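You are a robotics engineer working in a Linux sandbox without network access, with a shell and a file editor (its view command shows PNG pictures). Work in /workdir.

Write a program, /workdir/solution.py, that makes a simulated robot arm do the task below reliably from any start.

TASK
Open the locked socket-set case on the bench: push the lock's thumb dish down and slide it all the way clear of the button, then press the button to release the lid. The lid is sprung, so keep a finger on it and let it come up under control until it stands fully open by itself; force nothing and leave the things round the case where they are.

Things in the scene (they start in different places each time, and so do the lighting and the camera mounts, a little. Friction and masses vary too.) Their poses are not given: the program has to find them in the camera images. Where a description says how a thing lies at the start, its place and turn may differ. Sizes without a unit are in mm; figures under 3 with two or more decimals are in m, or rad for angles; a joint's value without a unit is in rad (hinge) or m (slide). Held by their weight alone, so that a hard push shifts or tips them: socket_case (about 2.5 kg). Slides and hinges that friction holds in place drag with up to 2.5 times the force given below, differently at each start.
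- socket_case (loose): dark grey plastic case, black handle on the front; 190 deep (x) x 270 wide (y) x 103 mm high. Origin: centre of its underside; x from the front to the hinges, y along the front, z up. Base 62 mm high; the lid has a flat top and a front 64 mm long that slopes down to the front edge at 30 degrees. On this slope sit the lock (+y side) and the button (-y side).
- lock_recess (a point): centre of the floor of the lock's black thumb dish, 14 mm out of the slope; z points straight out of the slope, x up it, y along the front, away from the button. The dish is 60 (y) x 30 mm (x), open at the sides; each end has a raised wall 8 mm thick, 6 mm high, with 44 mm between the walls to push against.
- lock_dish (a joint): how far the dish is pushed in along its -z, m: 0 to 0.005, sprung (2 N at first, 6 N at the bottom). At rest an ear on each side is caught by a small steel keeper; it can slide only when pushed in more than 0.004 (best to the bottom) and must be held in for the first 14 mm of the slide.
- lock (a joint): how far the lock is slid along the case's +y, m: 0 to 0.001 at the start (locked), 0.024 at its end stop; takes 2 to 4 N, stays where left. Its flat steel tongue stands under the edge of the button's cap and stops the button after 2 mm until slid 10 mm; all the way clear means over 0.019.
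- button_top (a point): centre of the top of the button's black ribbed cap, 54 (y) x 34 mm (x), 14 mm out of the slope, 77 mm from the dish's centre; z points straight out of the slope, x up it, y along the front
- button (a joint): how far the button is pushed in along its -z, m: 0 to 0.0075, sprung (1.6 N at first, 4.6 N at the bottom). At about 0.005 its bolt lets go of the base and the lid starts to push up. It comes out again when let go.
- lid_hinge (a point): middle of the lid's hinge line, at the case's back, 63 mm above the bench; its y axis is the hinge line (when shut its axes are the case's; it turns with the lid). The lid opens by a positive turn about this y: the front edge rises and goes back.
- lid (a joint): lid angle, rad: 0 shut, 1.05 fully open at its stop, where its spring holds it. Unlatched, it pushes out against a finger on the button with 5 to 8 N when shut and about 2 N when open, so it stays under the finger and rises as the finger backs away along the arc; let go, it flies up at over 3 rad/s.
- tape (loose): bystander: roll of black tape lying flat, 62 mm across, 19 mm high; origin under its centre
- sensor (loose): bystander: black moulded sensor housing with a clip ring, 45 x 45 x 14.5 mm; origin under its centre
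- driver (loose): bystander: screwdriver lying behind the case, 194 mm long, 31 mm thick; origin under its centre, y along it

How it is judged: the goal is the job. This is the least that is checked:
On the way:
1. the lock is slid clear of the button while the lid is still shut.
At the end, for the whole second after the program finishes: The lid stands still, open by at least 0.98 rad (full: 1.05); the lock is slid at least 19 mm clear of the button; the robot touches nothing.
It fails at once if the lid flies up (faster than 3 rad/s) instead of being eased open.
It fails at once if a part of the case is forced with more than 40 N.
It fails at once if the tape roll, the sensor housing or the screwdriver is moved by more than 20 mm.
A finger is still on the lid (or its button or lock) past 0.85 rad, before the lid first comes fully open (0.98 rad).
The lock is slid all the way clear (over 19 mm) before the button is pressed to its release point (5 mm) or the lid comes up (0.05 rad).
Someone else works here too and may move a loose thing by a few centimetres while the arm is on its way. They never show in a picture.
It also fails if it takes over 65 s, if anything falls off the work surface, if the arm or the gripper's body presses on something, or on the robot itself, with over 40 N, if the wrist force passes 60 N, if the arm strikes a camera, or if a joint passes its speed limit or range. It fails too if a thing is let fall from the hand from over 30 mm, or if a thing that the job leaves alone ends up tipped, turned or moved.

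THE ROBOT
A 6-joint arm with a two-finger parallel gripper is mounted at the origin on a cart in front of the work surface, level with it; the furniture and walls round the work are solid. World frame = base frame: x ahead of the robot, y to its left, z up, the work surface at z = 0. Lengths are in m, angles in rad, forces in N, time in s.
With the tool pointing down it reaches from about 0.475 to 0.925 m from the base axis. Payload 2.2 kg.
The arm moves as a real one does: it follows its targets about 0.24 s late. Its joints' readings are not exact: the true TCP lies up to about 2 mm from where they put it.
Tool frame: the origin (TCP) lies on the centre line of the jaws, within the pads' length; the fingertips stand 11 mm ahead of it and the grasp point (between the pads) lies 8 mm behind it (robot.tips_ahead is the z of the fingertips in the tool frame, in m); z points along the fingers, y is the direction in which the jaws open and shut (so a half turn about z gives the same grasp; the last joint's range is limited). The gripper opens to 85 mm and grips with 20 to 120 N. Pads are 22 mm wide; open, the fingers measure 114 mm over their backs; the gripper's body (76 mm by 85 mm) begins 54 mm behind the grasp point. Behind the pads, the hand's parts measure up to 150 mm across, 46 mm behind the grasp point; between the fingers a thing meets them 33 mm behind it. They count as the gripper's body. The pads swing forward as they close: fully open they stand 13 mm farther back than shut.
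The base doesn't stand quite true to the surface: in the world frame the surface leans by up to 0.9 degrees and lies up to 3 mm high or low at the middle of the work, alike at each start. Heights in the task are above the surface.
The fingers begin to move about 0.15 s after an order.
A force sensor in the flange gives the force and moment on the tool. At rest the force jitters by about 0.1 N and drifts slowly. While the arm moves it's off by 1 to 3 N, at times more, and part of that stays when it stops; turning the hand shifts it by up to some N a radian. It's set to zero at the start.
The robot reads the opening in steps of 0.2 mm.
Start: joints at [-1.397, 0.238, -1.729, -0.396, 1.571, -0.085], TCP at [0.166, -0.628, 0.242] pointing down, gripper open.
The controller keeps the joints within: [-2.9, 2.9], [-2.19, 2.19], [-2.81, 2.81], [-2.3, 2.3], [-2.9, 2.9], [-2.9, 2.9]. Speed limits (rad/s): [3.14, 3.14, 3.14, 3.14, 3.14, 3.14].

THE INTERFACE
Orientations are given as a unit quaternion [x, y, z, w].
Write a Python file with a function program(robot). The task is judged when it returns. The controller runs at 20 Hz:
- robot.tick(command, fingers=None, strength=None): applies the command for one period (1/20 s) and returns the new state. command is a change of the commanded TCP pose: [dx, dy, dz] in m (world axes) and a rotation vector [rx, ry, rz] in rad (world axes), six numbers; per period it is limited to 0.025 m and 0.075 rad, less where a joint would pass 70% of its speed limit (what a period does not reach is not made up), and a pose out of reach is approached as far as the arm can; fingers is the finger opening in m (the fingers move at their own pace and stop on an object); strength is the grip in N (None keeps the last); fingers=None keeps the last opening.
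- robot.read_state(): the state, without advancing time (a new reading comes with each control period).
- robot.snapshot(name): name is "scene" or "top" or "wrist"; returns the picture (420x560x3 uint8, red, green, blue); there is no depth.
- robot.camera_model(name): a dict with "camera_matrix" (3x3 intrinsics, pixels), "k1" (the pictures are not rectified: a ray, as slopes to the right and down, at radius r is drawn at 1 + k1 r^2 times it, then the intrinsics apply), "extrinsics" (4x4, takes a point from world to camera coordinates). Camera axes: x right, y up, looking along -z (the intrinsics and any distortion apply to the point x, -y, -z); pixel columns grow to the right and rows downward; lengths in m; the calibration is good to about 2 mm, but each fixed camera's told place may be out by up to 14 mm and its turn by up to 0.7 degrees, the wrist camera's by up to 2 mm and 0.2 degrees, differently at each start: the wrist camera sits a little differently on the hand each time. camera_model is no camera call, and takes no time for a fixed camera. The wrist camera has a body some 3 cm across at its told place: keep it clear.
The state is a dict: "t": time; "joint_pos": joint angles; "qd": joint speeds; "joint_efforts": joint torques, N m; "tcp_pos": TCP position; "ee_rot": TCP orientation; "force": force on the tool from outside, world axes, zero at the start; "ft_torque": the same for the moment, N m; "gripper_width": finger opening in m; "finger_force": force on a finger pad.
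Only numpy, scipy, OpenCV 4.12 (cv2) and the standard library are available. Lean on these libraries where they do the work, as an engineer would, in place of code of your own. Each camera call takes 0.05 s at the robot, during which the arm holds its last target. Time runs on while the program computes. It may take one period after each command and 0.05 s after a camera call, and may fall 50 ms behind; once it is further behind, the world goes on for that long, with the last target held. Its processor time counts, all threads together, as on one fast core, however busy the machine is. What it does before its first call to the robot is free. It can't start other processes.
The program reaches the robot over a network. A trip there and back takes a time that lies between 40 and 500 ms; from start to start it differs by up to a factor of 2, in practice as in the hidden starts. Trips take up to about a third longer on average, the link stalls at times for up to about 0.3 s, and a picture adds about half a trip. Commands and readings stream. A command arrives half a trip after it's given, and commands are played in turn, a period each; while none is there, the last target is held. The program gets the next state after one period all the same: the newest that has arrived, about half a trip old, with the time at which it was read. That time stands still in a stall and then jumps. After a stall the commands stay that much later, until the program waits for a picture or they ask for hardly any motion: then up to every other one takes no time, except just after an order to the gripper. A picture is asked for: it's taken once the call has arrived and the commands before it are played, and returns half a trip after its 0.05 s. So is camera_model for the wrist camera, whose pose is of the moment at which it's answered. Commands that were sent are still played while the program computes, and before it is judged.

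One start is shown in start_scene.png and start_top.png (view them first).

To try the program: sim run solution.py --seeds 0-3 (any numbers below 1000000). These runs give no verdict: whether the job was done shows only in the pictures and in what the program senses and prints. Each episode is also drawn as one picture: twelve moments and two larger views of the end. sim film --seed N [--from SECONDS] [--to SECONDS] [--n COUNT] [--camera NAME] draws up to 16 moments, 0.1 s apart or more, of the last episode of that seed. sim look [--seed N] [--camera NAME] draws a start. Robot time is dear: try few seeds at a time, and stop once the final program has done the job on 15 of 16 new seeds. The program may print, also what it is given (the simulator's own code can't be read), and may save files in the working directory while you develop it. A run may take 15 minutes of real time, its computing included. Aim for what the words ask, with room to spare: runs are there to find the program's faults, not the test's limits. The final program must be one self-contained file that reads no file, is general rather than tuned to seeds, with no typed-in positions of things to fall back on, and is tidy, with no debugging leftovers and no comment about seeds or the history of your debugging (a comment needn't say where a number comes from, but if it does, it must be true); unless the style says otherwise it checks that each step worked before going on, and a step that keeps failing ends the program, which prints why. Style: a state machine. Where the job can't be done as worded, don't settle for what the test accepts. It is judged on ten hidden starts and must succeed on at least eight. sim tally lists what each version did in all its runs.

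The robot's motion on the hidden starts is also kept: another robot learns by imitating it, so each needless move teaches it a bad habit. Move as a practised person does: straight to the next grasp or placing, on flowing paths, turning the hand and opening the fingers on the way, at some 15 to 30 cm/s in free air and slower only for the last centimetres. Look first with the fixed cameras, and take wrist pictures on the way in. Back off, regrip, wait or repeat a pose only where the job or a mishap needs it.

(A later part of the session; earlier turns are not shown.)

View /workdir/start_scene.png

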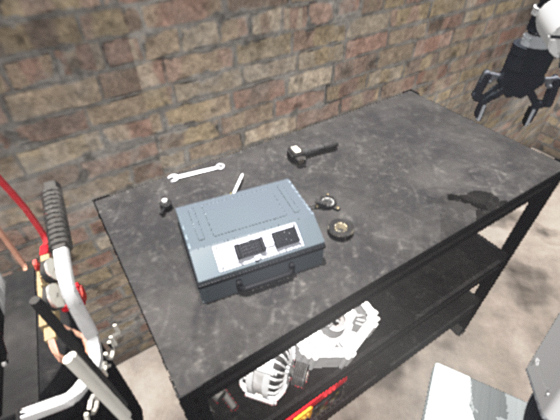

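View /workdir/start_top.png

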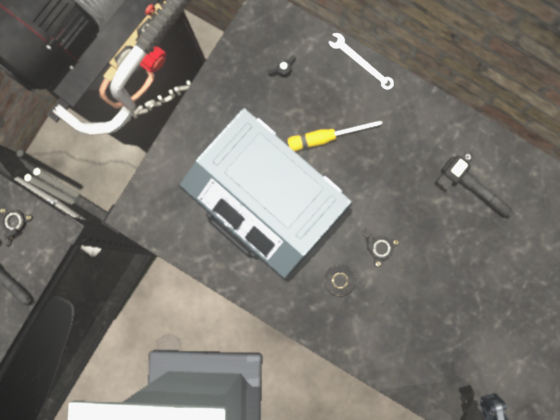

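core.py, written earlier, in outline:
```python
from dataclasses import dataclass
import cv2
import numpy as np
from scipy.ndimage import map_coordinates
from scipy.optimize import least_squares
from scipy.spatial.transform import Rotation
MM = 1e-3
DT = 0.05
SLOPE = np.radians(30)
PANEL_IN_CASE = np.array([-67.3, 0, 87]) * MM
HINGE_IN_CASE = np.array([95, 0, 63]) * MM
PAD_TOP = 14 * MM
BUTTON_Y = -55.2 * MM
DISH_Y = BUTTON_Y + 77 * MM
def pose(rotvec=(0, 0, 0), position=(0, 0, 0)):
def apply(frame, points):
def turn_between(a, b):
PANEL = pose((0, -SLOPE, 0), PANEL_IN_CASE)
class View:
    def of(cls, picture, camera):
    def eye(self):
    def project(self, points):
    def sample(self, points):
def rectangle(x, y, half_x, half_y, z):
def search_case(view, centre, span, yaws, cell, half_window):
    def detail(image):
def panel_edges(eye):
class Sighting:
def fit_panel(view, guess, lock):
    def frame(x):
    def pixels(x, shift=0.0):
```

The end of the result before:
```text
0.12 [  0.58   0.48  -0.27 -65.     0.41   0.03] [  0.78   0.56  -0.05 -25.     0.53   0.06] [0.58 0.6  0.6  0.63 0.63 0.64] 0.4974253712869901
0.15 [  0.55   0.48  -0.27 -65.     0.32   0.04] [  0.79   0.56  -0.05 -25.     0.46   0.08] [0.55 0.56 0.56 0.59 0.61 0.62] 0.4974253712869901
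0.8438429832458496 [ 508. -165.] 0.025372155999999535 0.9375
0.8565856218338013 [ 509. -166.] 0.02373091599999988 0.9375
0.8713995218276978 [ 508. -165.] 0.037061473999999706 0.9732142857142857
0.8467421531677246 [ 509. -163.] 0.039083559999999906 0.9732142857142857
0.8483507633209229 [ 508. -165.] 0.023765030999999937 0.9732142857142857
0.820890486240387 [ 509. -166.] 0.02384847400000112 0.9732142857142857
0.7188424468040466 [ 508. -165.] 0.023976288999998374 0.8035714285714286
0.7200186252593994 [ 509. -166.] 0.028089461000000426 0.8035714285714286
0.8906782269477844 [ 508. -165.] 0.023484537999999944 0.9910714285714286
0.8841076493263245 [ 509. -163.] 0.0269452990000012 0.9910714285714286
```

```bash
cd /workdir; cat core.py > ex2.py; cat >> ex2.py <<'E'
import pickle
def tool(P,u,v,w,d):
    return P@pose((0,d,0),(u,v,w+.011*abs(np.sin(d))))@pose((np.pi,0,0),(0,0,.011))
def program(robot):
    np.set_printoptions(precision=4,suppress=True)
    def meas(s): return pose(Rotation.from_quat(s['ee_rot']).as_rotvec(),s['tcp_pos'])
    s=robot.read_state(); C=meas(s); log=[]; pics=[];ph=['a']
    def step(T,f=0.):
        nonlocal C,s
        s=robot.tick(np.r_[T[:3,3]-C[:3,3],turn_between(C,T)],f); C=T.copy(); log.append((C,s,ph[0]))
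    def go(T,d,hold=0):
        A=C.copy(); rv=turn_between(A,T); n=int(d*20)
        for i in range(1,n+1):
            u=i/n;u=u*u*(3-2*u);X=pose(rv*u)@A;X[:3,3]=A[:3,3]+u*(T[:3,3]-A[:3,3]);step(X)
        for i in range(hold): step(T)
    def pic():
        im=robot.snapshot('wrist'); s=robot.read_state(); cam=robot.camera_model('wrist'); pics.append((im,cam,s)); return View.of(im,cam)
    try:
        sc,P=search_case(View.of(robot.snapshot('top'),robot.camera_model('top')),np.array([.57,-.28]),.3,np.radians(np.arange(-115,66,5)),.006,.15)
        d=np.radians(10)
        go(tool(P,-.012,DISH_Y-.01,.065,d),3,14);print((meas(s)-C)[:3,3]);C=meas(s);v=pic()
        sc,P2=search_case(v,P[:2,3],.07,np.arctan2(P[1,0],P[0,0])+np.radians(np.arange(-21,22,3)),.003,.09)
        f=fit_panel(v,P2,0);print(P[:3,3],f);P=f.panel;P0=P
        y=DISH_Y+f.lock+.010;w=.020
        go(tool(P,-.002,y,w,d),1,10);F0=np.mean([l[1]['force'] for l in log[-4:]],0)
        F=lambda:(s['force']-F0)@P[:3,:3]
        ph[0]='p'
        while F()[2]<11 and w>.003: w-=.0002;step(tool(P,-.002,y,w,d))
        for i in range(12): step(C)
        ph[0]='s';y0=y
        while F()[1]>-16 and y<y0+.031: y+=.0004;step(tool(P,-.002,y,w,d))
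        for i in range(8): step(C)
        ph[0]='l'
        go(tool(P,-.002,y-.003,.035,d),.8);go(tool(P,-.004,BUTTON_Y,.03,d),1,10);v=pic();f=fit_panel(v,P,.023);print(f);P=f.panel
        if f.lock<.019: return
        w=.02;go(tool(P,-.002,BUTTON_Y,w,d),.5,10);F0=np.mean([l[1]['force'] for l in log[-4:]],0);ph[0]='b'
        while F()[2]<12 and w>.002: w-=.0002;step(tool(P,-.002,BUTTON_Y,w,d))
        for i in range(8): step(C)
        ph[0]='o';H=P@np.linalg.inv(PANEL)@pose(position=HINGE_IN_CASE)
        for a in np.linspace(0,1.15,90):
            L=H@pose((0,a,0))@np.linalg.inv(H)@P;step(tool(L,-.002+.004*a,BUTTON_Y,w+.004*a,d-a/2))
        ph[0]='r';go(tool(L,-.02,BUTTON_Y+.03,.06,d-a/2),1,10);pic()
    finally:
        pickle.dump(dict(log=log,pics=pics,P0=P0,P=P),open('d/ex2.pkl','wb'))
E
sim run ex2.py --seeds 1
cat > an4.py <<'E'
from core import *
import pickle
np.set_printoptions(precision=1,suppress=True,linewidth=200,formatter={'float':lambda x:f'{x:6.1f}'})
D=pickle.load(open('d/ex2.pkl','rb'));log=D['log'];last='a'
for i,(C,s,ph) in enumerate(log):
    if ph!=last and ph in 'pb': F0=np.mean([l[1]['force'] for l in log[i-4:i]],0)
    last=ph
    if ph=='a' or i%2: continue
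    P=D['P0'] if ph in 'psl' else D['P'];I=np.linalg.inv(P);T=pose(Rotation.from_quat(s['ee_rot']).as_rotvec(),s['tcp_pos'])
    tip=lambda T:apply(I@T,[0,0,.011])*1e3-[0,0,1.9]
    print(ph,f"{s['t']:.2f}",tip(C),tip(T),(s['force']-F0)@P[:3,:3],s['gripper_width'])
E
python3 an4.py
```

```text
seed 1: ran (30.54 s)
  peaks (forces smoothed over 0.04 s; joint_speed as a share of its limit): {'wrist_N': 14.79, 'joint_speed': 0.2}
  printed:
    [ 0.0027 -0.0026  0.004 ]
    [ 0.516 -0.178  0.087] Sighting(panel=array([[ 0.6891,  0.6056, -0.398 ,  0.5227],
           [-0.5263,  0.7958,  0.2996, -0.1964],
           [ 0.4981,  0.0031,  0.8671,  0.0892],
           [ 0.    ,  0.    ,  0.    ,  1.    ]]), lock=np.float64(-7.163195686962083e-05), support=np.float64(1.0))
    Sighting(panel=array([[ 0.6707,  0.6207, -0.406 ,  0.5271],
           [-0.5484,  0.7836,  0.2921, -0.1965],
           [ 0.4995,  0.0268,  0.8659,  0.0898],
           [ 0.    ,  0.    ,  0.    ,  1.    ]]), lock=np.float64(0.023335171731988225), support=np.float64(0.7321428571428571))
seed 1 drawn, picture: /workdir/pics/film_3_1.png
1 run
p 5.57 [  -2.0   31.7   19.8] [  -1.7   30.6   20.0] [   0.2    0.4    0.1] 0.0
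p 5.67 [  -2.0   31.7   19.4] [  -1.8   31.3   20.0] [  -0.3   -0.5    0.0] 0.0
p 5.77 [  -2.0   31.7   19.0] [  -1.9   31.7   19.9] [  -0.5   -0.3    0.0] 0.0
p 5.87 [  -2.0   31.7   18.6] [  -2.0   31.9   19.7] [   0.2    0.1   -0.1] 0.0
p 5.97 [  -2.0   31.7   18.2] [  -2.1   32.0   19.3] [  -0.6   -0.3    0.2] 0.0
p 6.07 [  -2.0   31.7   17.8] [  -2.1   32.0   18.9] [  -0.2   -0.1   -0.1] 0.0
p 6.17 [  -2.0   31.7   17.4] [  -2.1   32.1   18.6] [  -0.3   -0.5   -0.1] 0.0
p 6.27 [  -2.0   31.7   17.0] [  -2.1   32.2   18.2] [  -0.6   -0.2    0.2] 0.0
p 6.37 [  -2.0   31.7   16.6] [  -2.1   32.2   17.8] [  -0.6   -0.5   -0.2] 0.0
p 6.47 [  -2.0   31.7   16.2] [  -2.2   32.3   17.4] [  -0.6    0.1   -0.1] 0.0
p 6.57 [  -2.0   31.7   15.8] [  -2.2   32.3   17.0] [  -0.3    0.3   -0.1] 0.0
p 6.67 [  -2.0   31.7   15.4] [  -2.2   32.4   16.6] [   0.0   -0.0    0.4] 0.0
p 6.77 [  -2.0   31.7   15.0] [  -2.2   32.5   16.3] [   0.1    0.0    0.1] 0.0
p 6.87 [  -2.0   31.7   14.6] [  -2.2   32.4   15.8] [  -0.2    0.5   -0.1] 0.0
p 6.97 [  -2.0   31.7   14.2] [  -2.2   32.3   15.4] [   0.2    0.5    0.2] 0.0
p 7.07 [  -2.0   31.7   13.8] [  -2.1   32.1   15.0] [   0.1    0.4   -0.3] 0.0
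p 7.17 [  -2.0   31.7   13.4] [  -2.1   32.0   14.6] [  -0.1    0.1   -0.2] 0.0
p 7.27 [  -2.0   31.7   13.0] [  -2.1   32.0   14.2] [   0.1    0.0   -0.1] 0.0
p 7.37 [  -2.0   31.7   12.6] [  -2.1   31.9   13.7] [  -0.0   -0.1    0.3] 0.0
p 7.47 [  -2.0   31.7   12.2] [  -2.0   31.9   13.4] [   0.2   -0.1    0.3] 0.0
p 7.57 [  -2.0   31.7   11.8] [  -2.0   31.9   13.0] [  -0.5   -0.2    0.2] 0.0
p 7.67 [  -2.0   31.7   11.4] [  -2.0   31.9   12.6] [  -0.3   -0.2    1.3] 0.0
p 7.77 [  -2.0   31.7   11.0] [  -2.0   32.0   12.3] [  -0.4   -0.1    2.2] 0.0
p 7.87 [  -2.0   31.7   10.6] [  -2.0   32.0   11.9] [  -0.5   -0.2    2.5] 0.0
p 7.97 [  -2.0   31.7   10.2] [  -2.0   32.0   11.5] [  -0.1   -0.1    2.5] 0.0
p 8.07 [  -2.0   31.7    9.8] [  -2.0   32.0   11.0] [  -0.8   -0.1    3.0] 0.0
p 8.17 [  -2.0   31.7    9.4] [  -2.0   32.0   10.6] [  -0.6   -0.2    3.3] 0.0
p 8.27 [  -2.0   31.7    9.0] [  -2.0   32.0   10.2] [  -1.0   -0.5    3.3] 0.0
p 8.37 [  -2.0   31.7    8.6] [  -2.0   32.0    9.8] [  -0.8   -0.9    4.3] 0.0
p 8.47 [  -2.0   31.7    8.2] [  -2.0   32.0    9.5] [  -0.9   -0.7    4.1] 0.0
p 8.57 [  -2.0   31.7    7.8] [  -2.0   32.0    9.0] [  -1.2   -0.9    4.5] 0.0
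p 8.67 [  -2.0   31.7    7.4] [  -1.9   32.0    8.6] [  -1.4   -0.8    5.0] 0.0
p 8.77 [  -2.0   31.7    7.0] [  -2.0   32.0    8.2] [  -0.8   -0.8    5.0] 0.0
p 8.87 [  -2.0   31.7    6.6] [  -2.0   32.0    7.9] [  -1.3   -1.0    5.8] 0.0
p 8.97 [  -2.0   31.7    6.2] [  -2.0   32.0    7.6] [  -1.2   -0.9    5.6] 0.0
p 9.07 [  -2.0   31.7    5.8] [  -2.0   32.0    7.2] [  -1.4   -0.7    5.7] 0.0
p 9.17 [  -2.0   31.7    5.4] [  -1.9   32.1    6.8] [  -1.8   -2.2    8.3] 0.0
p 9.27 [  -2.0   31.7    5.0] [  -1.8   32.3    6.6] [  -1.4   -1.4    8.2] 0.0
p 9.37 [  -2.0   31.7    4.6] [  -1.8   32.4    6.2] [  -1.4   -1.6    8.5] 0.0
p 9.47 [  -2.0   31.7    4.2] [  -1.7   32.6    6.0] [  -1.4   -1.5    9.0] 0.0
p 9.57 [  -2.0   31.7    3.8] [  -1.4   32.7    5.7] [  -1.0   -1.7    9.7] 0.0
p 9.67 [  -2.0   31.7    3.4] [  -1.2   33.0    5.5] [  -1.1   -1.5   10.3] 0.0
p 9.77 [  -2.0   31.7    3.0] [  -1.0   33.1    5.2] [  -0.6   -1.7   11.2] 0.0
p 9.87 [  -2.0   31.7    3.0] [  -0.7   33.3    5.0] [  -0.7   -2.1   11.4] 0.0
p 9.97 [  -2.0   31.7    3.0] [  -0.5   33.5    4.8] [  -0.9   -2.2   11.8] 0.0
p 10.07 [  -2.0   31.7    3.0] [  -0.4   33.6    4.7] [  -0.8   -1.9   12.0] 0.0
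p 10.17 [  -2.0   31.7    3.0] [  -0.3   33.6    4.6] [  -0.5   -2.1   12.6] 0.0
p 10.27 [  -2.0   31.7    3.0] [  -0.3   33.7    4.6] [  -0.6   -1.9   12.0] 0.0
p 10.37 [  -2.0   31.7    3.0] [  -0.3   33.7    4.6] [  -0.7   -2.2   12.2] 0.0
s 10.47 [  -2.0   32.5    3.0] [  -0.3   33.7    4.6] [  -0.6   -2.2   12.3] 0.0
s 10.57 [  -2.0   33.3    3.0] [  -0.2   33.7    4.6] [  -0.8   -2.2   12.4] 0.0
s 10.67 [  -2.0   34.1    3.0] [  -0.2   33.7    4.5] [  -1.2   -2.3   13.3] 0.0
s 10.77 [  -2.0   34.9    3.0] [   0.1   33.9    4.5] [  -0.4   -2.3   11.2] 0.0
s 10.87 [  -2.0   35.7    3.0] [   0.3   34.0    4.4] [  -0.9   -2.2   11.2] 0.0
s 10.97 [  -2.0   36.5    3.0] [   0.5   34.2    4.3] [  -0.8   -1.9   11.0] 0.0
s 11.07 [  -2.0   37.3    3.0] [   0.8   34.3    4.2] [  -0.9   -1.9   10.5] 0.0
s 11.17 [  -2.0   38.1    3.0] [   1.0   34.5    4.1] [  -0.5   -2.1   10.3] 0.0
s 11.27 [  -2.0   38.9    3.0] [   1.1   34.6    4.0] [  -1.0   -2.2   10.2] 0.0
s 11.37 [  -2.0   39.7    3.0] [   1.4   34.8    3.9] [  -0.8   -2.0   10.5] 0.0
s 11.47 [  -2.0   40.5    3.0] [   1.5   35.2    3.8] [  -0.0   -2.9    9.4] 0.0
s 11.57 [  -2.0   41.3    3.0] [   1.6   35.9    3.8] [  -0.5   -3.2    9.3] 0.0
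s 11.67 [  -2.0   42.1    3.0] [   1.6   36.6    3.8] [  -0.3   -3.6    9.2] 0.0
s 11.77 [  -2.0   42.9    3.0] [   1.6   37.4    3.7] [  -0.2   -3.1    9.4] 0.0
s 11.87 [  -2.0   43.7    3.0] [   1.6   38.2    3.7] [  -0.3   -3.5    9.4] 0.0
s 11.97 [  -2.0   44.5    3.0] [   1.6   39.0    3.7] [   0.3   -3.4    9.1] 0.0
s 12.07 [  -2.0   45.3    3.0] [   1.6   39.8    3.7] [   0.4   -3.6    9.0] 0.0
s 12.17 [  -2.0   46.1    3.0] [   1.7   40.6    3.7] [  -0.1   -3.4    8.9] 0.0
s 12.27 [  -2.0   46.9    3.0] [   1.6   41.4    3.7] [  -0.1   -3.2    8.9] 0.0
s 12.37 [  -2.0   47.7    3.0] [   1.7   42.2    3.7] [  -0.0   -3.5    8.9] 0.0
s 12.47 [  -2.0   48.5    3.0] [   1.7   43.0    3.7] [   0.3   -3.2    9.4] 0.0
s 12.57 [  -2.0   49.3    3.0] [   1.7   43.8    3.7] [   0.4   -3.2    9.2] 0.0
s 12.67 [  -2.0   50.1    3.0] [   1.7   44.5    3.7] [   0.2   -3.1    9.3] 0.0
s 12.77 [  -2.0   50.9    3.0] [   1.7   45.3    3.7] [   0.2   -3.7    9.2] 0.0
s 12.87 [  -2.0   51.7    3.0] [   1.8   46.1    3.7] [   0.2   -3.2    8.5] 0.0
s 12.97 [  -2.0   52.5    3.0] [   1.8   46.9    3.7] [   0.4   -3.1    8.5] 0.0
s 13.07 [  -2.0   53.3    3.0] [   1.8   47.7    3.7] [   0.7   -3.3    8.3] 0.0
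s 13.17 [  -2.0   54.1    3.0] [   1.8   48.5    3.6] [   0.4   -3.1    8.6] 0.0
s 13.27 [  -2.0   54.9    3.0] [   1.8   49.3    3.6] [   0.4   -2.8    8.1] 0.0
s 13.37 [  -2.0   55.7    3.0] [   1.8   50.1    3.6] [   1.0   -2.9    8.2] 0.0
s 13.47 [  -2.0   56.5    3.0] [   1.8   50.9    3.6] [   1.1   -3.1    8.1] 0.0
s 13.57 [  -2.0   57.3    3.0] [   1.8   51.6    3.6] [   1.0   -3.2    7.9] 0.0
s 13.67 [  -2.0   58.1    3.0] [   1.8   52.4    3.6] [   1.1   -2.9    7.6] 0.0
s 13.77 [  -2.0   58.9    3.0] [   1.9   53.2    3.6] [   0.7   -2.9    7.2] 0.0
s 13.87 [  -2.0   59.7    3.0] [   1.9   54.0    3.6] [   0.6   -2.6    7.1] 0.0
s 13.97 [  -2.0   60.5    3.0] [   1.9   54.8    3.6] [   0.3   -3.3    7.1] 0.0
s 14.07 [  -2.0   61.3    3.0] [   1.9   55.6    3.6] [   0.9   -3.4    7.5] 0.0
s 14.17 [  -2.0   62.1    3.0] [   1.9   56.4    3.6] [   1.3   -3.1    7.3] 0.0
s 14.27 [  -2.0   62.9    3.0] [   1.9   57.2    3.6] [   1.1   -3.2    7.0] 0.0
s 14.37 [  -2.0   62.9    3.0] [   2.0   58.0    3.5] [   0.7   -3.5    7.0] 0.0
s 14.47 [  -2.0   62.9    3.0] [   2.0   58.7    3.5] [   0.4   -3.1    6.8] 0.0
s 14.57 [  -2.0   62.9    3.0] [   1.9   58.7    3.5] [   0.5   -4.8    7.5] 0.0
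s 14.67 [  -2.0   62.9    3.0] [   1.9   58.8    3.4] [   0.7   -4.6    7.5] 0.0
l 14.77 [  -2.0   62.8    4.4] [   2.0   58.8    3.4] [   0.6   -4.6    7.7] 0.0
l 14.87 [  -2.0   62.5    8.0] [   1.9   58.8    3.4] [   0.5   -4.8    7.7] 0.0
l 14.97 [  -2.0   62.0   13.1] [   1.8   58.8    3.4] [   1.8   -4.5    7.2] 0.0
l 15.07 [  -2.0   61.4   19.0] [   2.3   58.8    5.1] [   1.6   -4.1    4.6] 0.0
l 15.17 [  -2.0   60.9   24.9] [   1.9   59.1    8.7] [   1.7   -1.8    1.4] 0.0
l 15.27 [  -2.0   60.4   30.0] [  -1.5   62.0   13.5] [  -1.0    0.4   -1.3] -0.0
l 15.37 [  -2.0   60.1   33.6] [  -2.0   62.2   19.4] [   0.8   -0.1   -0.8] 0.0
l 15.47 [  -2.0   59.9   35.0] [  -2.0   61.8   25.0] [   0.0   -0.3   -0.9] 0.0
l 15.57 [  -2.1   56.7   34.9] [  -2.0   61.4   29.7] [  -0.5    0.1   -0.9] 0.0
l 15.67 [  -2.2   48.0   34.5] [  -2.0   60.9   32.6] [  -0.4    0.0   -0.8] 0.0
l 15.77 [  -2.4   35.1   33.9] [  -2.6   60.1   34.2] [  -0.5    1.0   -1.0] 0.0
l 15.87 [  -2.7   19.4   33.3] [  -4.3   56.3   34.6] [   0.0   -0.0   -0.7] 0.0
l 15.97 [  -3.0    2.4   32.5] [  -3.9   45.8   34.2] [   0.1    0.8    0.2] 0.0
l 16.07 [  -3.3  -14.7   31.8] [  -3.3   31.9   33.5] [  -0.7    0.1   -1.2] 0.0
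l 16.17 [  -3.6  -30.3   31.1] [  -3.1   16.1   32.8] [  -0.6    1.5    0.5] 0.0
l 16.27 [  -3.8  -43.2   30.5] [  -3.2   -0.3   32.0] [  -0.9    1.6   -0.4] 0.0
l 16.37 [  -3.9  -52.0   30.2] [  -3.3  -16.8   31.2] [  -0.3    0.3   -0.4] 0.0
l 16.47 [  -4.0  -55.2   30.0] [  -3.1  -33.2   30.3] [  -0.9    0.4   -1.2] 0.0
l 16.57 [  -4.0  -55.2   30.0] [  -3.2  -44.7   30.0] [  -0.7   -0.1   -0.5] 0.0
l 16.67 [  -4.0  -55.2   30.0] [  -3.6  -50.4   29.9] [   0.0   -0.2   -0.4] 0.0
l 16.77 [  -4.0  -55.2   30.0] [  -3.8  -53.1   29.9] [   0.0    0.2   -0.5] 0.0
l 16.87 [  -4.0  -55.2   30.0] [  -3.9  -54.1   30.0] [   0.1    0.6   -0.7] 0.0
l 16.97 [  -4.0  -55.2   30.0] [  -4.0  -54.4   30.0] [   0.1    0.4   -0.4] 0.0
l 17.27 [  -3.6  -54.9   28.8] [  -4.1  -54.8   30.0] [  -0.1    0.6   -0.5] 0.0
l 17.37 [  -2.7  -54.3   25.8] [  -4.0  -54.8   30.1] [   0.0    0.5   -0.9] 0.0
l 17.47 [  -1.6  -53.6   22.3] [  -3.6  -54.7   30.1] [   0.3    0.7   -0.0] 0.0
l 17.57 [  -0.7  -53.0   19.4] [  -4.4  -54.5   28.1] [  -0.5    0.3   -0.1] 0.0
l 17.67 [  -0.3  -52.7   18.2] [  -3.4  -54.0   25.2] [  -0.3   -0.0   -0.1] 0.0
l 17.77 [  -0.3  -52.7   18.2] [  -2.2  -53.4   22.2] [  -0.5   -0.1    0.2] 0.0
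l 17.87 [  -0.3  -52.7   18.2] [  -1.4  -53.0   20.1] [   0.3    0.5   -0.0] 0.0
l 17.97 [  -0.3  -52.7   18.2] [  -0.8  -52.7   19.1] [  -0.2    0.3   -0.1] 0.0
l 18.07 [  -0.3  -52.7   18.2] [  -0.6  -52.6   18.6] [  -0.3    0.1    0.2] 0.0
l 18.17 [  -0.3  -52.7   18.2] [  -0.4  -52.6   18.3] [  -0.1   -0.3    0.1] 0.0
b 18.27 [  -2.0  -55.2   19.6] [  -2.1  -55.0   20.1] [   0.1   -0.1   -0.2] 0.0
b 18.37 [  -2.0  -55.2   19.2] [  -2.1  -55.0   20.0] [   0.5   -0.1    0.2] 0.0
b 18.47 [  -2.0  -55.2   18.8] [  -2.1  -55.0   19.8] [   0.3   -0.4    0.3] 0.0
b 18.57 [  -2.0  -55.2   18.4] [  -2.0  -55.0   19.5] [   0.0   -0.3    0.4] 0.0
b 18.67 [  -2.0  -55.2   18.0] [  -2.1  -55.0   19.1] [   0.2   -0.2   -0.3] 0.0
b 18.77 [  -2.0  -55.2   17.6] [  -2.0  -55.0   18.7] [   0.2    0.4   -0.0] 0.0
b 18.87 [  -2.0  -55.2   17.2] [  -2.0  -55.0   18.3] [   0.6   -0.1   -0.2] 0.0
b 18.97 [  -2.0  -55.2   16.8] [  -2.1  -55.0   17.9] [   0.4   -0.2   -0.3] 0.0
b 19.07 [  -2.0  -55.2   16.4] [  -2.1  -55.0   17.5] [   0.4   -0.3   -0.2] 0.0
b 19.17 [  -2.0  -55.2   16.0] [  -2.0  -55.0   17.2] [   0.4   -0.5   -0.1] 0.0
b 19.27 [  -2.0  -55.2   15.6] [  -2.1  -55.0   16.7] [   0.4   -0.5   -0.3] 0.0
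b 19.37 [  -2.0  -55.2   15.2] [  -2.1  -55.0   16.3] [   0.5   -0.2   -0.4] 0.0
b 19.47 [  -2.0  -55.2   14.8] [  -2.1  -55.0   16.0] [   0.5   -0.3   -0.3] 0.0
b 19.57 [  -2.0  -55.2   14.4] [  -2.0  -55.0   15.6] [   0.5   -0.1   -0.2] 0.0
b 19.67 [  -2.0  -55.2   14.0] [  -2.1  -55.0   15.2] [   0.1   -0.2   -0.1] 0.0
b 19.77 [  -2.0  -55.2   13.6] [  -2.0  -55.0   14.7] [   0.0   -0.4   -0.5] 0.0
b 19.87 [  -2.0  -55.2   13.2] [  -2.0  -55.0   14.3] [   0.2   -0.1   -0.3] 0.0
b 19.97 [  -2.0  -55.2   12.8] [  -2.0  -55.0   14.0] [  -0.5    0.0    1.8] 0.0
b 20.07 [  -2.0  -55.2   12.4] [  -2.0  -55.0   13.6] [  -0.6   -0.8    2.2] 0.0
b 20.17 [  -2.0  -55.2   12.0] [  -2.0  -55.0   13.2] [  -0.9   -0.2    1.9] 0.0
b 20.27 [  -2.0  -55.2   11.6] [  -2.0  -55.1   12.8] [  -0.8   -0.0    2.0] 0.0
b 20.37 [  -2.0  -55.2   11.2] [  -2.0  -55.1   12.4] [  -0.6   -0.4    2.1] 0.0
b 20.47 [  -2.0  -55.2   10.8] [  -2.0  -55.1   12.0] [  -0.6   -0.3    2.2] 0.0
b 20.57 [  -2.0  -55.2   10.4] [  -2.0  -55.1   11.6] [  -0.5   -0.4    2.4] 0.0
b 20.67 [  -2.0  -55.2   10.0] [  -2.0  -55.1   11.2] [  -0.5   -0.3    2.5] 0.0
b 20.77 [  -2.0  -55.2    9.6] [  -2.0  -55.1   10.8] [  -0.2   -0.5    3.2] 0.0
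b 20.87 [  -2.0  -55.2    9.2] [  -2.0  -55.1   10.4] [  -0.3   -0.7    3.0] 0.0
b 20.97 [  -2.0  -55.2    8.8] [  -2.0  -55.1   10.0] [  -0.4   -0.1    3.2] 0.0
b 21.07 [  -2.0  -55.2    8.4] [  -2.0  -55.2    9.6] [  -0.5   -0.3    3.6] 0.0
b 21.17 [  -2.0  -55.2    8.0] [  -0.7  -55.2    9.7] [   3.2    0.4    3.5] -0.0
b 21.27 [  -2.0  -55.2    7.6] [   0.5  -55.2    9.6] [   3.1    0.7    3.4] -0.0
b 21.37 [  -2.0  -55.2    7.2] [   0.1  -55.2    9.1] [   2.3    0.5    4.6] -0.0
b 21.47 [  -2.0  -55.2    6.8] [  -0.2  -55.2    8.7] [   1.3    0.0    5.6] -0.0
b 21.57 [  -2.0  -55.2    6.4] [  -0.6  -55.2    8.2] [   0.8   -0.2    6.4] -0.0
b 21.67 [  -2.0  -55.2    6.0] [  -0.9  -55.2    7.8] [   0.3   -1.1    7.2] -0.0
b 21.77 [  -2.0  -55.2    5.6] [  -1.3  -55.2    7.3] [  -0.5   -0.7    7.8] -0.0
b 21.87 [  -2.0  -55.2    5.2] [  -1.7  -55.3    6.8] [  -1.2   -1.0    8.8] -0.0
b 21.97 [  -2.0  -55.2    4.8] [  -2.0  -55.3    6.3] [  -2.5   -1.0    9.0] -0.0
b 22.07 [  -2.0  -55.2    4.4] [  -2.0  -55.3    5.9] [  -1.3   -0.5    8.4] -0.0
b 22.17 [  -2.0  -55.2    4.0] [  -1.9  -55.3    5.5] [  -1.5   -0.7    8.5] -0.0
b 22.27 [  -2.0  -55.2    3.6] [  -1.6  -55.4    5.3] [  -1.0   -0.9    9.1] -0.0
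b 22.37 [  -2.0  -55.2    3.2] [  -1.3  -55.4    5.0] [  -1.2   -0.9   10.3] -0.0
b 22.47 [  -2.0  -55.2    2.8] [  -1.0  -55.4    4.7] [  -1.0   -1.1   11.2] -0.0
b 22.57 [  -2.0  -55.2    2.4] [  -0.7  -55.4    4.5] [  -1.0   -0.9   11.6] -0.0
b 22.67 [  -2.0  -55.2    2.2] [  -0.3  -55.4    4.2] [  -0.6   -1.1   12.2] -0.0
b 22.77 [  -2.0  -55.2    2.2] [  -0.0  -55.4    4.0] [  -0.3   -0.9   13.1] -0.0
b 22.87 [  -2.0  -55.2    2.2] [   0.2  -55.5    3.8] [  -0.1   -0.8   13.2] -0.0
b 22.97 [  -2.0  -55.2    2.2] [   0.3  -55.5    3.7] [  -0.4   -0.8   13.6] -0.0
o 23.07 [  -2.0  -55.2    2.2] [   0.4  -55.5    3.7] [  -0.4   -0.4   13.8] -0.0
o 23.17 [   0.9  -55.2    5.5] [   0.4  -55.5    3.6] [  -0.0   -0.8   13.8] -0.0
o 23.27 [   3.9  -55.2    8.7] [   0.4  -55.5    3.5] [  -0.7   -0.5   15.3] -0.0
o 23.37 [   6.9  -55.2   11.9] [   0.6  -55.5    4.0] [  -0.1   -0.8    8.1] -0.0
o 23.47 [  10.0  -55.2   14.9] [   2.0  -55.4    5.8] [  -0.0   -0.1    6.4] -0.0
o 23.57 [  13.2  -55.2   17.9] [   4.4  -55.3    8.4] [  -1.3   -0.6    6.5] -0.0
o 23.67 [  16.5  -55.2   20.8] [   7.2  -55.2   11.3] [  -1.0   -1.0    6.8] -0.0
o 23.77 [  19.9  -55.2   23.6] [  10.2  -55.0   14.2] [  -0.8   -0.4    6.7] -0.0
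o 23.87 [  23.3  -55.2   26.3] [  13.3  -54.9   17.1] [  -1.8   -0.7    7.3] -0.0
o 23.97 [  26.8  -55.2   28.9] [  16.5  -54.8   19.9] [  -1.3    0.4    7.7] -0.0
o 24.07 [  30.3  -55.2   31.4] [  19.8  -54.6   22.7] [  -1.9   -0.8    7.6] -0.0
o 24.17 [  34.0  -55.2   33.9] [  23.1  -54.5   25.4] [  -1.9   -0.6    8.8] -0.0
o 24.27 [  37.6  -55.2   36.2] [  26.6  -54.4   28.0] [  -1.6   -1.0    8.9] -0.0
o 24.37 [  41.4  -55.2   38.4] [  30.3  -54.2   30.5] [  -1.5   -0.4    7.5] -0.0
o 24.47 [  45.2  -55.2   40.7] [  34.0  -54.1   33.0] [  -1.1   -0.8    8.0] -0.0
o 24.57 [  49.2  -55.2   43.0] [  37.7  -54.0   35.3] [  -1.4   -1.0    8.2] -0.0
o 24.67 [  53.2  -55.2   45.2] [  41.5  -53.9   37.6] [  -1.5   -0.4    8.3] 0.0
o 24.77 [  57.2  -55.2   47.2] [  45.4  -53.8   39.9] [  -0.7   -0.3    7.3] 0.0
o 24.87 [  61.4  -55.2   49.2] [  49.3  -53.6   42.1] [  -0.8   -0.7    7.7] 0.0
o 24.97 [  65.6  -55.2   51.1] [  53.3  -53.5   44.2] [  -0.8   -0.5    6.4] 0.0
o 25.07 [  69.8  -55.2   52.8] [  57.3  -53.3   46.3] [  -0.1   -0.5    6.8] 0.0
o 25.17 [  74.1  -55.2   54.4] [  61.5  -53.2   48.2] [   0.2   -0.3    7.3] -0.0
o 25.27 [  78.4  -55.2   55.9] [  65.8  -53.0   50.1] [   0.6   -0.2    6.0] -0.0
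o 25.37 [  82.8  -55.2   57.3] [  70.6  -52.9   52.4] [   2.1    0.3    1.4] -0.0
o 25.47 [  87.2  -55.2   58.6] [  75.7  -52.7   54.8] [   2.5    0.1    1.3] -0.0
o 25.57 [  91.6  -55.2   59.7] [  80.2  -52.6   56.6] [   2.3    0.5    1.0] -0.0
o 25.67 [  96.1  -55.2   60.7] [  84.5  -52.4   57.9] [   2.8    0.7    0.5] -0.0
o 25.77 [ 100.6  -55.2   61.7] [  88.9  -52.3   59.2] [   2.0    0.6    0.8] -0.0
o 25.87 [ 105.1  -55.2   62.4] [  93.3  -52.2   60.4] [   2.0    0.8    0.6] -0.0
o 25.97 [ 109.6  -55.2   63.1] [  97.7  -52.1   61.3] [   2.8    0.7    0.7] -0.0
o 26.07 [ 114.2  -55.2   63.6] [ 102.2  -52.0   62.2] [   3.2    0.6    0.3] -0.0
o 26.17 [ 118.8  -55.2   64.0] [ 106.7  -51.8   63.0] [   2.2    0.7    0.4] -0.0
o 26.27 [ 123.4  -55.2   64.3] [ 110.9  -51.7   63.6] [   3.2    0.4   -0.0] -0.0
o 26.37 [ 128.0  -55.2   64.5] [ 115.1  -51.7   63.9] [   2.2    1.1    0.3] -0.0
o 26.47 [ 132.6  -55.2   64.5] [ 119.5  -51.8   64.2] [   1.8    3.4   -0.1] -0.0
o 26.57 [ 137.2  -55.2   64.4] [ 124.0  -52.3   64.5] [   2.2    4.1    0.0] -0.0
o 26.67 [ 141.8  -55.2   64.2] [ 128.6  -53.2   64.5] [   2.7    3.7    0.3] -0.0
o 26.77 [ 146.4  -55.2   63.9] [ 133.2  -54.0   64.4] [   3.2    3.5    0.7] -0.0
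o 26.87 [ 150.9  -55.2   63.4] [ 137.9  -54.5   64.2] [   2.9    3.5    0.0] -0.0
o 26.97 [ 155.5  -55.2   62.8] [ 142.5  -54.8   64.0] [   2.4    3.7    0.1] -0.0
o 27.07 [ 160.1  -55.2   62.1] [ 147.1  -54.9   63.6] [   3.0    4.2    0.2] -0.0
o 27.17 [ 164.6  -55.2   61.2] [ 151.7  -55.0   63.1] [   2.9    3.7    0.1] -0.0
o 27.27 [ 169.1  -55.2   60.3] [ 156.2  -54.9   62.5] [   2.7    4.0   -0.3] -0.0
o 27.37 [ 173.6  -55.2   59.2] [ 160.8  -55.0   61.8] [   2.8    3.7    0.1] -0.0
o 27.47 [ 178.1  -55.2   58.0] [ 165.3  -55.2   61.0] [   1.7    1.8    0.6] -0.0
r 27.57 [ 180.6  -55.0   57.6] [ 169.3  -56.2   59.7] [   1.3    0.7   -0.3] -0.0
r 27.67 [ 182.7  -53.4   59.9] [ 173.2  -56.9   58.2] [   1.9    0.2   -1.8] -0.0
r 27.77 [ 186.4  -50.5   63.9] [ 176.3  -58.7   57.1] [   0.2    0.4   -3.9] 0.0
r 27.87 [ 191.3  -46.7   69.2] [ 179.7  -59.6   58.0] [  -0.1    0.2   -4.2] 0.0
r 27.97 [ 197.0  -42.4   75.3] [ 183.9  -59.2   60.8] [   0.5   -0.7   -4.2] 0.0
r 28.07 [ 202.9  -38.0   81.6] [ 188.1  -53.5   65.2] [   1.0   -0.1   -4.4] 0.0
r 28.17 [ 208.5  -33.7   87.7] [ 193.0  -47.9   70.6] [   0.3    0.3   -4.2] 0.0
r 28.27 [ 213.5  -29.9   93.0] [ 198.4  -42.4   76.5] [   0.9   -0.6   -4.0] 0.0
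r 28.37 [ 217.2  -27.0   97.1] [ 203.9  -37.4   82.5] [   1.3   -0.4   -4.6] 0.0
r 28.47 [ 219.3  -25.4   99.4] [ 209.0  -33.1   88.1] [   1.5    0.4   -4.0] 0.0
r 28.57 [ 219.6  -25.2   99.7] [ 213.4  -29.6   92.9] [   0.9   -0.5   -4.3] 0.0
r 28.67 [ 219.6  -25.2   99.7] [ 216.5  -27.2   96.2] [   0.7   -0.3   -4.3] 0.0
r 28.77 [ 219.6  -25.2   99.7] [ 218.1  -25.9   98.1] [   1.2    0.3   -4.0] 0.0
r 28.87 [ 219.6  -25.2   99.7] [ 218.8  -25.4   98.9] [   0.9    0.0   -4.2] 0.0
r 28.97 [ 219.6  -25.2   99.7] [ 219.2  -25.3   99.2] [   0.7   -0.0   -4.5] 0.0
```

View /workdir/pics/film_3_1.png

```bash
cd /workdir; python3 -c "
import pickle,cv2,numpy as np
D=pickle.load(open('d/ex2.pkl','rb'));cv2.imwrite('m.png',np.hstack([p[0] for p in D['pics']])[...,::-1])"; sim film --seed 1 --from 22.8 --to 28 --n 12
```

View /workdir/m.png

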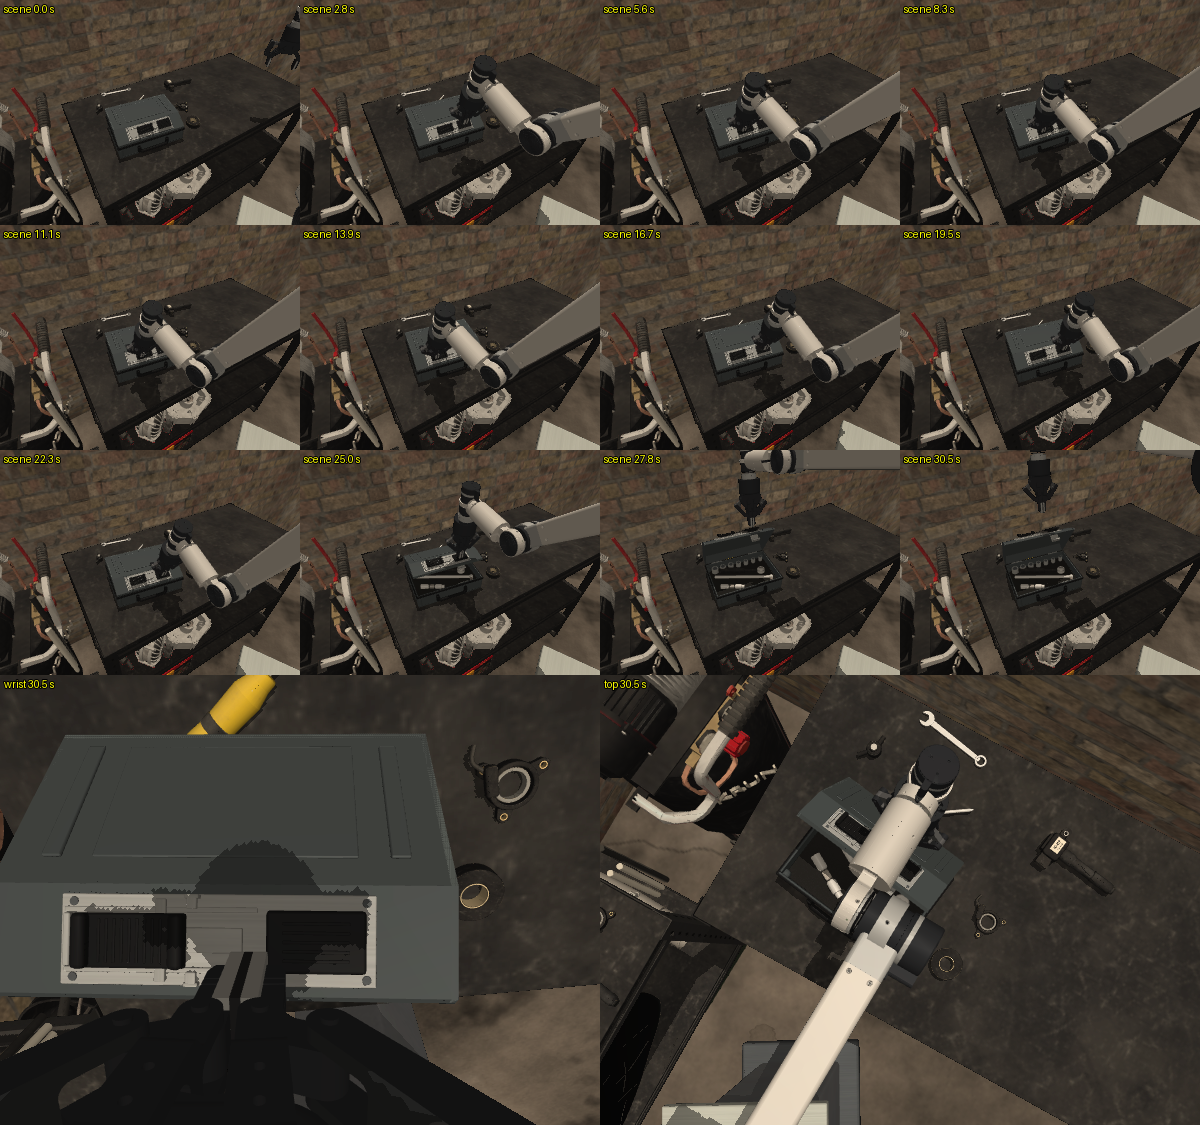

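```text
picture: /workdir/pics/part_0_1.png
```

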